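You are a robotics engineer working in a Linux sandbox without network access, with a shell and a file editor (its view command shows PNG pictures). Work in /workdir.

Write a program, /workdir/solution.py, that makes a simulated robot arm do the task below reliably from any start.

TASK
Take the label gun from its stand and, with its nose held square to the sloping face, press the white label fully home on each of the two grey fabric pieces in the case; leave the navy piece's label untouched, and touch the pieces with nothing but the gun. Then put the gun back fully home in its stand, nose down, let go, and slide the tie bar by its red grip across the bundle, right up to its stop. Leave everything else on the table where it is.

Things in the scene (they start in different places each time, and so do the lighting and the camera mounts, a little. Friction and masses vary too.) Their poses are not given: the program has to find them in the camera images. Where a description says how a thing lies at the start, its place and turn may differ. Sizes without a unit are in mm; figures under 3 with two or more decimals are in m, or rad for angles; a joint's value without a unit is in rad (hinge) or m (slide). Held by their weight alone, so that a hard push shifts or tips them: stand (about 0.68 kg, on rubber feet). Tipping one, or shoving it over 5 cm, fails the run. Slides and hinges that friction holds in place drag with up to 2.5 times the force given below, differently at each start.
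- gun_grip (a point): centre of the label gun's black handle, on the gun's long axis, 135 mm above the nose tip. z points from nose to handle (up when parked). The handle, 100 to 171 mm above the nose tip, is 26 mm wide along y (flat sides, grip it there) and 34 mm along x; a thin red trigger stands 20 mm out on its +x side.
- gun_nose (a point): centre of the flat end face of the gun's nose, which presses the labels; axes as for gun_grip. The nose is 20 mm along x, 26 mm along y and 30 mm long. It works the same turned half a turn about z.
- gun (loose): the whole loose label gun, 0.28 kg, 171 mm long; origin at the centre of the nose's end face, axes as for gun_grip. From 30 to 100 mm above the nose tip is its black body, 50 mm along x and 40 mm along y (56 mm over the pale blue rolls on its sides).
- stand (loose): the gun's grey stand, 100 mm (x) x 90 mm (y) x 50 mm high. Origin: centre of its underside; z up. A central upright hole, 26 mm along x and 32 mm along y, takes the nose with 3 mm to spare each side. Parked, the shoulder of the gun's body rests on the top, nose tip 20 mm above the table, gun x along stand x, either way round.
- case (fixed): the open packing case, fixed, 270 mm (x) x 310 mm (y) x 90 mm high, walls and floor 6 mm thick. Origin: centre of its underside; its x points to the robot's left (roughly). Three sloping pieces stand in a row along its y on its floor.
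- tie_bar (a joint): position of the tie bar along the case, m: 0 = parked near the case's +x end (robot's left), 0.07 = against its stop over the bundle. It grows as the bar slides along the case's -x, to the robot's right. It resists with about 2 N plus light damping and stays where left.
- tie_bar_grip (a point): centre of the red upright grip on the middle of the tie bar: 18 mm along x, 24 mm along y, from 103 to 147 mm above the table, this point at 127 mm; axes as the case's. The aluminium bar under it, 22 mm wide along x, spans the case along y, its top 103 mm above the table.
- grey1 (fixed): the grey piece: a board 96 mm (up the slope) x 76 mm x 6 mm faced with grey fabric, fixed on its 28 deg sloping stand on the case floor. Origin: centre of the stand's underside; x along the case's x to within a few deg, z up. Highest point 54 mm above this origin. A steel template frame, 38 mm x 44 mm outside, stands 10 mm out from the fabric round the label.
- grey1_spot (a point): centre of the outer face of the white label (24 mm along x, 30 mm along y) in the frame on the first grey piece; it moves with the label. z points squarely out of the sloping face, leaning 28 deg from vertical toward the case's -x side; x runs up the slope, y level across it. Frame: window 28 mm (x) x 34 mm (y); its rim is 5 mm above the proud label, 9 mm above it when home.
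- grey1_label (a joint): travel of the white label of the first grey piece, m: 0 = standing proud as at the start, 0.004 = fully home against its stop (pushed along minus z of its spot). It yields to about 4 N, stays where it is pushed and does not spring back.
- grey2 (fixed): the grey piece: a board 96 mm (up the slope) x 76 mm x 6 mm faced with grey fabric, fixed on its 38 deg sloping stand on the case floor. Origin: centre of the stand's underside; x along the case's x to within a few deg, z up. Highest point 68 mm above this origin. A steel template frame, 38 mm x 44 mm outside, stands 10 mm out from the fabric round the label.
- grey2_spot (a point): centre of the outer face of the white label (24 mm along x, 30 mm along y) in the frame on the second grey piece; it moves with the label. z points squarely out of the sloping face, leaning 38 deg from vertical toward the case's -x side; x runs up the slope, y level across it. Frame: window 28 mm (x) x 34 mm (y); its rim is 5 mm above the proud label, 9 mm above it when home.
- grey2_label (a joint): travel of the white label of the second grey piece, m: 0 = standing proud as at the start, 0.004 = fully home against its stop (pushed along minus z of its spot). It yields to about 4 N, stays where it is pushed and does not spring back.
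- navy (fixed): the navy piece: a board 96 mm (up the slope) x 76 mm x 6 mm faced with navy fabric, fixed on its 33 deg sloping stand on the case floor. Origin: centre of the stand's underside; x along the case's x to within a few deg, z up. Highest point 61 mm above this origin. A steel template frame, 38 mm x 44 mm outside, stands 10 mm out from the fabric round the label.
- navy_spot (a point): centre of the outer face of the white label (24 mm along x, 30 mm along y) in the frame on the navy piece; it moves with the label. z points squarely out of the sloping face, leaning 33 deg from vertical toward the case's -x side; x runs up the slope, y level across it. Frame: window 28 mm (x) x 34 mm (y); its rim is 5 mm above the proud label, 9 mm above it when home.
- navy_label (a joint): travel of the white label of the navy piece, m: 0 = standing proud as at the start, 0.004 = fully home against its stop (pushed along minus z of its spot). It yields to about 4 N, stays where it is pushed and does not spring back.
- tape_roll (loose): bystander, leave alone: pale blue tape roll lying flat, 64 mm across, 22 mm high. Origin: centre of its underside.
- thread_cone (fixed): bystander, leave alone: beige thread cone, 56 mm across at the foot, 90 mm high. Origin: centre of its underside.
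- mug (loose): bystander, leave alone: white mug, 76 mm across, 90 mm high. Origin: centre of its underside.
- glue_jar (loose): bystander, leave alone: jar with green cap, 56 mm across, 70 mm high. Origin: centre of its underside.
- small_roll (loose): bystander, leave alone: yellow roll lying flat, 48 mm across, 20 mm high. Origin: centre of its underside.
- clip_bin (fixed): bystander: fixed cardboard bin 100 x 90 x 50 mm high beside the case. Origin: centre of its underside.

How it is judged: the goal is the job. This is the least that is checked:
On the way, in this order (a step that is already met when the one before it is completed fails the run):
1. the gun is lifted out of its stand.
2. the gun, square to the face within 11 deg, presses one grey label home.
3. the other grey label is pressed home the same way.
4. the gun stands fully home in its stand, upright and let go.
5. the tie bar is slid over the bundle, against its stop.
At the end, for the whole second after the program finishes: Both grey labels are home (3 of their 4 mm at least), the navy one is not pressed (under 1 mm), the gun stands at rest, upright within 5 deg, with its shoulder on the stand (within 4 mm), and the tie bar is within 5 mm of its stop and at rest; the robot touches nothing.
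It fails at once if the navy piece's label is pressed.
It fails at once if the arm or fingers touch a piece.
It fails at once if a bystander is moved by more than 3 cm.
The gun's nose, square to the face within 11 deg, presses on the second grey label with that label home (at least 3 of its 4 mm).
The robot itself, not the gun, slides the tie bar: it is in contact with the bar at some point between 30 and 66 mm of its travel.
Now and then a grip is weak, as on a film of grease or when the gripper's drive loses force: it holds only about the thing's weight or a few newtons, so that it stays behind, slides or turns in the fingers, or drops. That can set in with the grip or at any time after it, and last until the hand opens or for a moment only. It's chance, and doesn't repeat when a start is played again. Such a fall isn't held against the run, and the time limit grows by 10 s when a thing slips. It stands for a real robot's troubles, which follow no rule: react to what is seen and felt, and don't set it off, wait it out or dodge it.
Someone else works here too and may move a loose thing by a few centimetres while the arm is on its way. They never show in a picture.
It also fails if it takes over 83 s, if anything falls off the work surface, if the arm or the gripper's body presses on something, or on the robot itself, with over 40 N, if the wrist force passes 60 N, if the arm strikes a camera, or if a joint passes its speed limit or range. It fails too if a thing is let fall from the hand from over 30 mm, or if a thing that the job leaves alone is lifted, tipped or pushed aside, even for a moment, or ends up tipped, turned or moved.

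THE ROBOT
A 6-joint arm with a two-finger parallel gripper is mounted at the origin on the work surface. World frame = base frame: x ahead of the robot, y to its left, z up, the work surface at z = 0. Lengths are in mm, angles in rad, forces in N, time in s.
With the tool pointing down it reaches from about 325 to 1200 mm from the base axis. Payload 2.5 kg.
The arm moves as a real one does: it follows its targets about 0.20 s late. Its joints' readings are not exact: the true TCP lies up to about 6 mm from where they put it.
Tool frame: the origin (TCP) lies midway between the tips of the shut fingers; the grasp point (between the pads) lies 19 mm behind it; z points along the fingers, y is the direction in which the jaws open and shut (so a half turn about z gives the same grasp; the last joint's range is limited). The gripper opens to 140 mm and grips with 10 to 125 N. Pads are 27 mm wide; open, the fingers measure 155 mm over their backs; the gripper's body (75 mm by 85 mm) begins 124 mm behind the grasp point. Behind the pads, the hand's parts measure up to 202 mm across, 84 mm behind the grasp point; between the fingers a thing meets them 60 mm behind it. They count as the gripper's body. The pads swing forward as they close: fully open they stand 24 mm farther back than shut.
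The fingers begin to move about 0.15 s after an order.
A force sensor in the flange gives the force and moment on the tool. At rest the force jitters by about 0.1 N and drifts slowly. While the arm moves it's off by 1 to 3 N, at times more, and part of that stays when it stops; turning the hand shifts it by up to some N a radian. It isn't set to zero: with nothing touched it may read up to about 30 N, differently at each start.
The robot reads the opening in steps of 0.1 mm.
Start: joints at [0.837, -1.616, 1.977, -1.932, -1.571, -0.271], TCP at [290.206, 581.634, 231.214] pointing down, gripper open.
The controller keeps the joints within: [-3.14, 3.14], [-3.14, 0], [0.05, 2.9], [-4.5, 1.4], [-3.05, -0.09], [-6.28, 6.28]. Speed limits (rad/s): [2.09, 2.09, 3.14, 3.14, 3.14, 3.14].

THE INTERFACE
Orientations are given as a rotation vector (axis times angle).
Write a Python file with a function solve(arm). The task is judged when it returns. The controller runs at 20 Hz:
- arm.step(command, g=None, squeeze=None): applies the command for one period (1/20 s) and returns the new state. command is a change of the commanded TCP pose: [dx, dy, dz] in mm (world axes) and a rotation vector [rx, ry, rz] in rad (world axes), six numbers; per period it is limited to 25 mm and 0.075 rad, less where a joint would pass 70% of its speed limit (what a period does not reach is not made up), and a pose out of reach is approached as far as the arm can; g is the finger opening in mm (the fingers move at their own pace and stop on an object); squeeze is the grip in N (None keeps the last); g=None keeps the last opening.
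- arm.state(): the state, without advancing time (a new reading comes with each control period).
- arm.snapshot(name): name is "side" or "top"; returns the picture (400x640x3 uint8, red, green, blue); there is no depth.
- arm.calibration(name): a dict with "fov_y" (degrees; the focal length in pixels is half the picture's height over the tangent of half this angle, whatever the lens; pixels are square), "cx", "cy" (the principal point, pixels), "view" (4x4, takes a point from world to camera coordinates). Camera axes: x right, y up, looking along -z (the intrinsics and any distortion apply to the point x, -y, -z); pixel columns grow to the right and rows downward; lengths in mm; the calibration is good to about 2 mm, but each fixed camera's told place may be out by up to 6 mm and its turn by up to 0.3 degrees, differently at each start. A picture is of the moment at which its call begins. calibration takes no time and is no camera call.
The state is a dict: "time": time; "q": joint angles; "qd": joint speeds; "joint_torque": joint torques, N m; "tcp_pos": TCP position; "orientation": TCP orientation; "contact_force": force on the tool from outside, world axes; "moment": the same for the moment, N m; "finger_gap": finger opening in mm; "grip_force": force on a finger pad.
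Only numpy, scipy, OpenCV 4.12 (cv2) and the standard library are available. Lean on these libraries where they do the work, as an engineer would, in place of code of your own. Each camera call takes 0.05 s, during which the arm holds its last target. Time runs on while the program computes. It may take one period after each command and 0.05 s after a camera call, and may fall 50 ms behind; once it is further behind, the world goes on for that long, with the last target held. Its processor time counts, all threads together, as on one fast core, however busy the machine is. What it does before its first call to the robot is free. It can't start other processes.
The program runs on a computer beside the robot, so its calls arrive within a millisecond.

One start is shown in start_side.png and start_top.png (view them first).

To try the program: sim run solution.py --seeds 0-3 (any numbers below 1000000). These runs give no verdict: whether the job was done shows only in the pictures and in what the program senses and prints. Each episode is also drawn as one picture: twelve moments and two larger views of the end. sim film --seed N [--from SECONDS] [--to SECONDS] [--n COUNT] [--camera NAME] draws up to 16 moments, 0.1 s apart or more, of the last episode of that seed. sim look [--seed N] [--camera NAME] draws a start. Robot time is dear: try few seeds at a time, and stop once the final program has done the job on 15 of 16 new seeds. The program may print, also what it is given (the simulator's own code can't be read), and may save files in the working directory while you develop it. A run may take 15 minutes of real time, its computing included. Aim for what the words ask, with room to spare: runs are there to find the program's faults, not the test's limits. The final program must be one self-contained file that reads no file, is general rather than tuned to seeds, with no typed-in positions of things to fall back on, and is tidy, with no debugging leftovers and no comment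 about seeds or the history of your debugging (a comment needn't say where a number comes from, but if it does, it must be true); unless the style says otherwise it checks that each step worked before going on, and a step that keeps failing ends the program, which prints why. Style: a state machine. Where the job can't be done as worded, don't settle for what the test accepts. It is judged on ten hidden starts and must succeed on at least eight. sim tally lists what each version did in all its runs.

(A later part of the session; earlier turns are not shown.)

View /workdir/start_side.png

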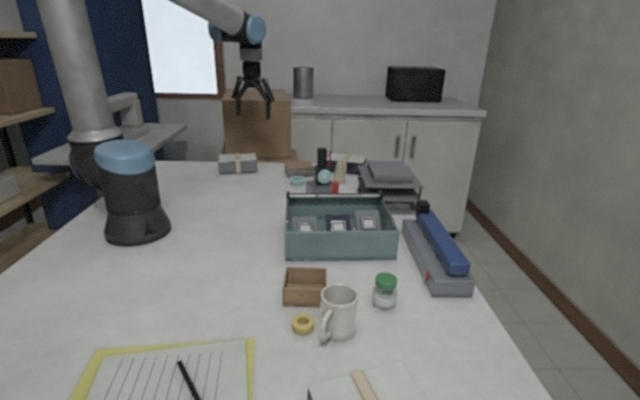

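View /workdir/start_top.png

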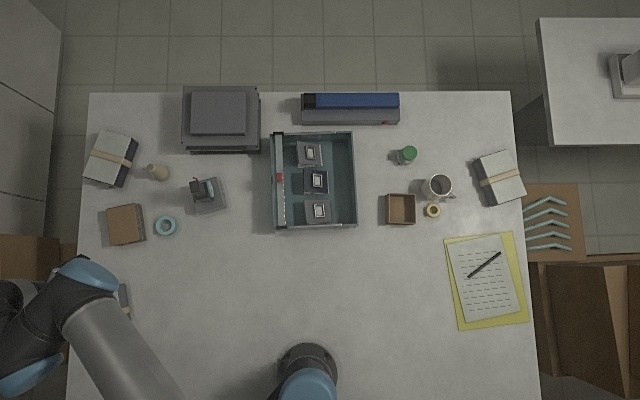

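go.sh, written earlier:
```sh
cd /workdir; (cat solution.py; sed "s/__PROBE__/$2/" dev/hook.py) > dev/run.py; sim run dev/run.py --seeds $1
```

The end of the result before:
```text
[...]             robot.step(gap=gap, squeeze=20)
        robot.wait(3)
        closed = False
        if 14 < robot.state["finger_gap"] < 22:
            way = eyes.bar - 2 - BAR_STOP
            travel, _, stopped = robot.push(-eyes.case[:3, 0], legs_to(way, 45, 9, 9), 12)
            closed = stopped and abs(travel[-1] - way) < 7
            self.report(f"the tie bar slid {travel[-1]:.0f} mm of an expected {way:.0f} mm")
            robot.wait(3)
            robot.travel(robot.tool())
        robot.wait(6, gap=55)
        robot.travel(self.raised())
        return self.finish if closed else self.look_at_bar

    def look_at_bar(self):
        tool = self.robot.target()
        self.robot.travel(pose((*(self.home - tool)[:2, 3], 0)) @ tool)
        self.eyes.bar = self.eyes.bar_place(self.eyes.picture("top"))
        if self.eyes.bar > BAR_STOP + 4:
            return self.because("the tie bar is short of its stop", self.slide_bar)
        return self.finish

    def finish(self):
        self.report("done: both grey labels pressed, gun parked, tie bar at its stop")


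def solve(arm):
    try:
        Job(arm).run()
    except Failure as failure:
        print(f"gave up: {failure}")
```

```bash
cd /workdir; sim run solution.py --seeds 500-507 | grep -v "drawn\|printed"
```

```text
seed 500: ran (52.93 s, 5.03 s of it while the program computed)
  peaks (forces smoothed over 0.04 s; joint_speed as a share of its limit): {'wrist_N': 18.13, 'joint_speed': 0.35}
    20.6 s: the label gave 4.6 mm and met its stop
    29.5 s: the label gave 4.4 mm and met its stop
    49.7 s: the tie bar slid 49 mm of an expected 47 mm
    51.6 s: done: both grey labels pressed, gun parked, tie bar at its stop
seed 501: stopped at 83.00 s: out of time (83.0 s, 7.21 s of it while the program computed)
  peaks (forces smoothed over 0.04 s; joint_speed as a share of its limit): {'wrist_N': 9.5, 'joint_speed': 0.48}
    13.6 s: the gun has slipped in the fingers
    40.6 s: the gun gave way in the fingers
    66.0 s: the gun gave way in the fingers
seed 502: ran (50.39 s, 4.94 s of it while the program computed)
  peaks (forces smoothed over 0.04 s; joint_speed as a share of its limit): {'wrist_N': 20.48, 'joint_speed': 0.52}
    19.2 s: the label gave 4.5 mm and met its stop
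    28.4 s: the label gave 4.5 mm and met its stop
    47.2 s: the tie bar slid 48 mm of an expected 52 mm
    49.1 s: done: both grey labels pressed, gun parked, tie bar at its stop
seed 503: ran (55.02 s, 5.27 s of it while the program computed)
  peaks (forces smoothed over 0.04 s; joint_speed as a share of its limit): {'wrist_N': 20.46, 'joint_speed': 0.35}
    21.5 s: the label gave 4.5 mm and met its stop
    31.0 s: the label gave 4.5 mm and met its stop
    51.8 s: the tie bar slid 55 mm of an expected 51 mm
    53.7 s: done: both grey labels pressed, gun parked, tie bar at its stop
seed 504: ran (53.73 s, 5.68 s of it while the program computed)
  peaks (forces smoothed over 0.04 s; joint_speed as a share of its limit): {'wrist_N': 21.64, 'joint_speed': 0.34}
    20.7 s: the label gave 4.4 mm and met its stop
    29.5 s: the label gave 4.3 mm and met its stop
    50.5 s: the tie bar slid 57 mm of an expected 52 mm
    52.4 s: done: both grey labels pressed, gun parked, tie bar at its stop
seed 505: ran (51.69 s, 5.19 s of it while the program computed)
  peaks (forces smoothed over 0.04 s; joint_speed as a share of its limit): {'wrist_N': 25.64, 'joint_speed': 0.51}
    19.5 s: the label gave 4.6 mm and met its stop
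    28.6 s: the label gave 4.5 mm and met its stop
    48.4 s: the tie bar slid 50 mm of an expected 50 mm
    50.4 s: done: both grey labels pressed, gun parked, tie bar at its stop
seed 506: ran (50.9 s, 4.85 s of it while the program computed)
  peaks (forces smoothed over 0.04 s; joint_speed as a share of its limit): {'wrist_N': 25.12, 'joint_speed': 0.64}
    18.9 s: the label gave 4.6 mm and met its stop
    28.3 s: the label gave 4.6 mm and met its stop
    47.6 s: the tie bar slid 53 mm of an expected 55 mm
    49.6 s: done: both grey labels pressed, gun parked, tie bar at its stop
seed 507: ran (54.04 s, 5.14 s of it while the program computed)
  peaks (forces smoothed over 0.04 s; joint_speed as a share of its limit): {'wrist_N': 20.97, 'joint_speed': 0.4}
    21.4 s: the label gave 4.4 mm and met its stop
    30.6 s: the label gave 4.5 mm and met its stop
    50.8 s: the tie bar slid 61 mm of an expected 65 mm
    52.7 s: done: both grey labels pressed, gun parked, tie bar at its stop
8 run
```

```bash
cd /workdir; sim film --seed 501 --from 4 --to 42 --n 16 --camera side; ls -t *.png | head; cat dev/go.sh; ls dev
```

```text
picture: /workdir/pics/part_2_501.png
start_side.png
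start_top.png
cd /workdir; (cat solution.py; sed "s/__PROBE__/$2/" dev/hook.py) > dev/run.py; sim run dev/run.py --seeds $1
S.png
T.png
case.pkl
ex0.pkl
ex1.pkl
ex1.py
g0.pkl
g1.pkl
g10.pkl
g11.pkl
g2.pkl
g3.pkl
g4.pkl
g5.pkl
g6.pkl
g7.pkl
g8.pkl
g9.pkl
go.sh
grab.py
gun.pkl
hook.py
m.py
pieces.pkl
r004221.pkl
r023474.pkl
r029812.pkl
r033549.pkl
r035192.pkl
r037876.pkl
r050958.pkl
r083857.pkl
r084809.pkl
r095540.pkl
r121186.pkl
r135558.pkl
r189519.pkl
r227628.pkl
r258551.pkl
r311821.pkl
r315930.pkl
r317162.pkl
r320004.pkl
r398434.pkl
r449106.pkl
run.py
st
swing1.pkl
t1.py
t10.py
t11.py
t12.py
t13.py
t14.py
t2.py
t3.py
t4.py
t5.py
t6.py
t7.py
t8.py
t9.py
u2.py
util.py
v1.py
vis.py
z.png
z.py
```

View /workdir/pics/part_2_501.png

```bash
cd /workdir; cat dev/hook.py; ls pics | grep 501
```

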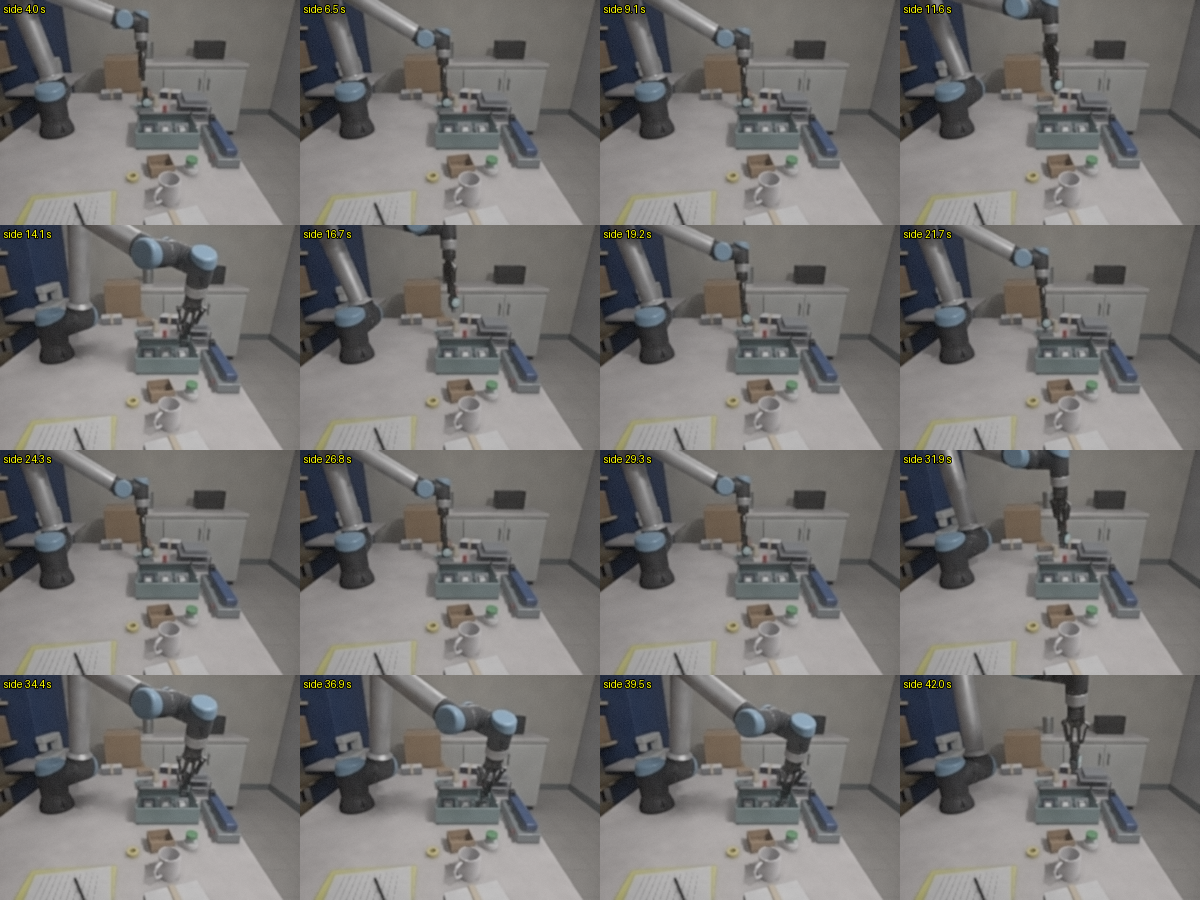

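```text

import pickle as _pk, os as _os, time as _tm
_solve=solve
MODE='__PROBE__';PROBE=MODE in('1','short')
np.set_printoptions(precision=2,suppress=True,linewidth=170)
def solve(arm):
    rec=dict(pics=[],log=[],ev=[],cal={n:arm.calibration(n) for n in('top','side')});tag=['']
    key='%06d'%(abs(rec['cal']['top']['view'][0,3]*1e4)%1e6);print('key',key)
    W=[0]
    class A:
        calibration=staticmethod(arm.calibration);state=staticmethod(arm.state)
        def step(s,*a,**k):
            if W[0]==0 and MODE.startswith('weak') and tag[0]==MODE.split(':')[1] and arm.state()['time']>rec['ev'][-1][1]+float(MODE.split(':')[3]):W[0]=1;say('INJECT')
            if W[0]==1:
                if (k.get('g') or 0)>27:W[0]=2
                else:k=dict(g=float(MODE.split(':')[2]),squeeze=10)
            r=arm.step(*a,**k);rec['log'].append(dict(r,tag=tag[0]));return r
        def snapshot(s,n):
            r=arm.snapshot(n);rec['pics'].append((n,tag[0],arm.state(),r));return r
    J=[];F=[];global fit;_f=fit
    def fit(*a,**k):
        F.append(_f(*a,**k));return F[-1]
    def say(*a): print(f"  {arm.state()['time']:5.1f}",*[np.round(x,2) if isinstance(x,(float,np.floating)) else x for x in a])
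    def wrap(cls,name,post):
        f=getattr(cls,name)
        def g(self,*a,**k):
            r=f(self,*a,**k);post(self,a,r);return r
        g.__name__=name;setattr(cls,name,g)
    def state(name):
        f=getattr(Job,name)
        def g(self):
            J[:]=[self];tag[0]=name;rec['ev'].append((name,arm.state()['time'],len(rec['pics']),self.robot.error.copy(),self.held,self.park));return f(self)
        g.__name__=name;setattr(Job,name,g)
    for n in 'survey look_for_gun reach_gun grip lift carry_to_case aim press check_press carry_to_stand hover look_for_stand insert seat release gun_lost slide_bar look_at_bar straddle finish'.split():
        if hasattr(Job,n):state(n)
    def aimpost(s,a,r): say('aim',r[0],r[1],F[-2][1],F[-1][0][3:]*[1,1,57.3]);rec.setdefault('aims',[]).append((len(rec['pics']),a,r,J[0].labels[0],arm.state()['time']))
    wrap(Eyes,'aim',aimpost)
    wrap(Eyes,'gun_slip',lambda s,a,r:say(tag[0],'slip',None if r is None else r*[1,1,57.3]))
    wrap(Eyes,'side_shift',lambda s,a,r:say(tag[0],'shift',r[0]-a[2],r[1]))
    _cc=np.corrcoef
    def cc(*a):
        r=_cc(*a);say('standcorr',r[0,1],len(a[0]));return r
    np.corrcoef=cc
    wrap(Eyes,'hand_error',lambda s,a,r:say('hand',r))
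    wrap(Eyes,'bar_place',lambda s,a,r:say('bar',r))
    wrap(Job,'grip',lambda s,a,r:say('gripped',s.robot.error,s.robot.state['finger_gap']))
    def move(s,a,r):
        if W[0]:return
        W[0]=2;s.park=pose((12,-28,0))@s.park@pose(yaw=.15)
        if s.empty_stand is not None:s.empty_stand=np.roll(s.empty_stand,(2,3),(0,1))
    if MODE=='gun':wrap(Job,'survey',move)
    if MODE=='stand':wrap(Job,'lift',move)
    if MODE=='short':
        def stop(s):raise Failure('short')
        stop.__name__='stop';Job.carry_to_stand=stop
    def pushpost(s,a,r):
        t,f,st=r;i=np.flatnonzero(f<2);i=min(i[-1]+1,len(t)-1) if len(i) else 0
        say(tag[0],'push to',t[-1],'of',float(sum(l[0] for l in a[1])),'from',t[i],'medF',np.median(f[i:]),'maxF',f.max(),st)
        if PROBE and tag[0]=='press' and st and t[-1]>16:
            tag[0]='probe';s.wait(3);s.travel(s.tool()@up(-2.5),speed=20);C=s.target();out=[]
            for ax in(0,):
                for sg in(1,-1):
                    z=s.mean('moment')
                    for k in range(30):
                        s.step(pose(sg*C[:3,ax]*k*.35)@C)
                        if np.linalg.norm(s.state['moment']-z)>.25:break
                    out.append(((s.tool()-C)[:3,3]@C[:3,ax]));s.travel(C,speed=30)
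            c=(out[0]+out[1])/2*C[:3,0];spot=J[0].labels[0]
            true=s.tool();true[:3,3]+=c
            say('PROBE',np.array(out),'nose error',-c@spot[:3,:3]);rec.setdefault('probes',[]).append((arm.state()['time'],true,s.error.copy(),t[-1]))
    wrap(Robot,'push',pushpost)
    try:_solve(A())
    finally:
        if J: rec['eyes']={k:v for k,v in vars(J[0].eyes).items() if k not in('arm','top','side')}
        print('states',' '.join(f'{e[0]}@{e[1]:.0f}' for e in rec['ev']))
        _pk.dump(rec,open(f'/workdir/dev/r{key}.pkl','wb'))
film_124_501.png
part_2_501.png
```

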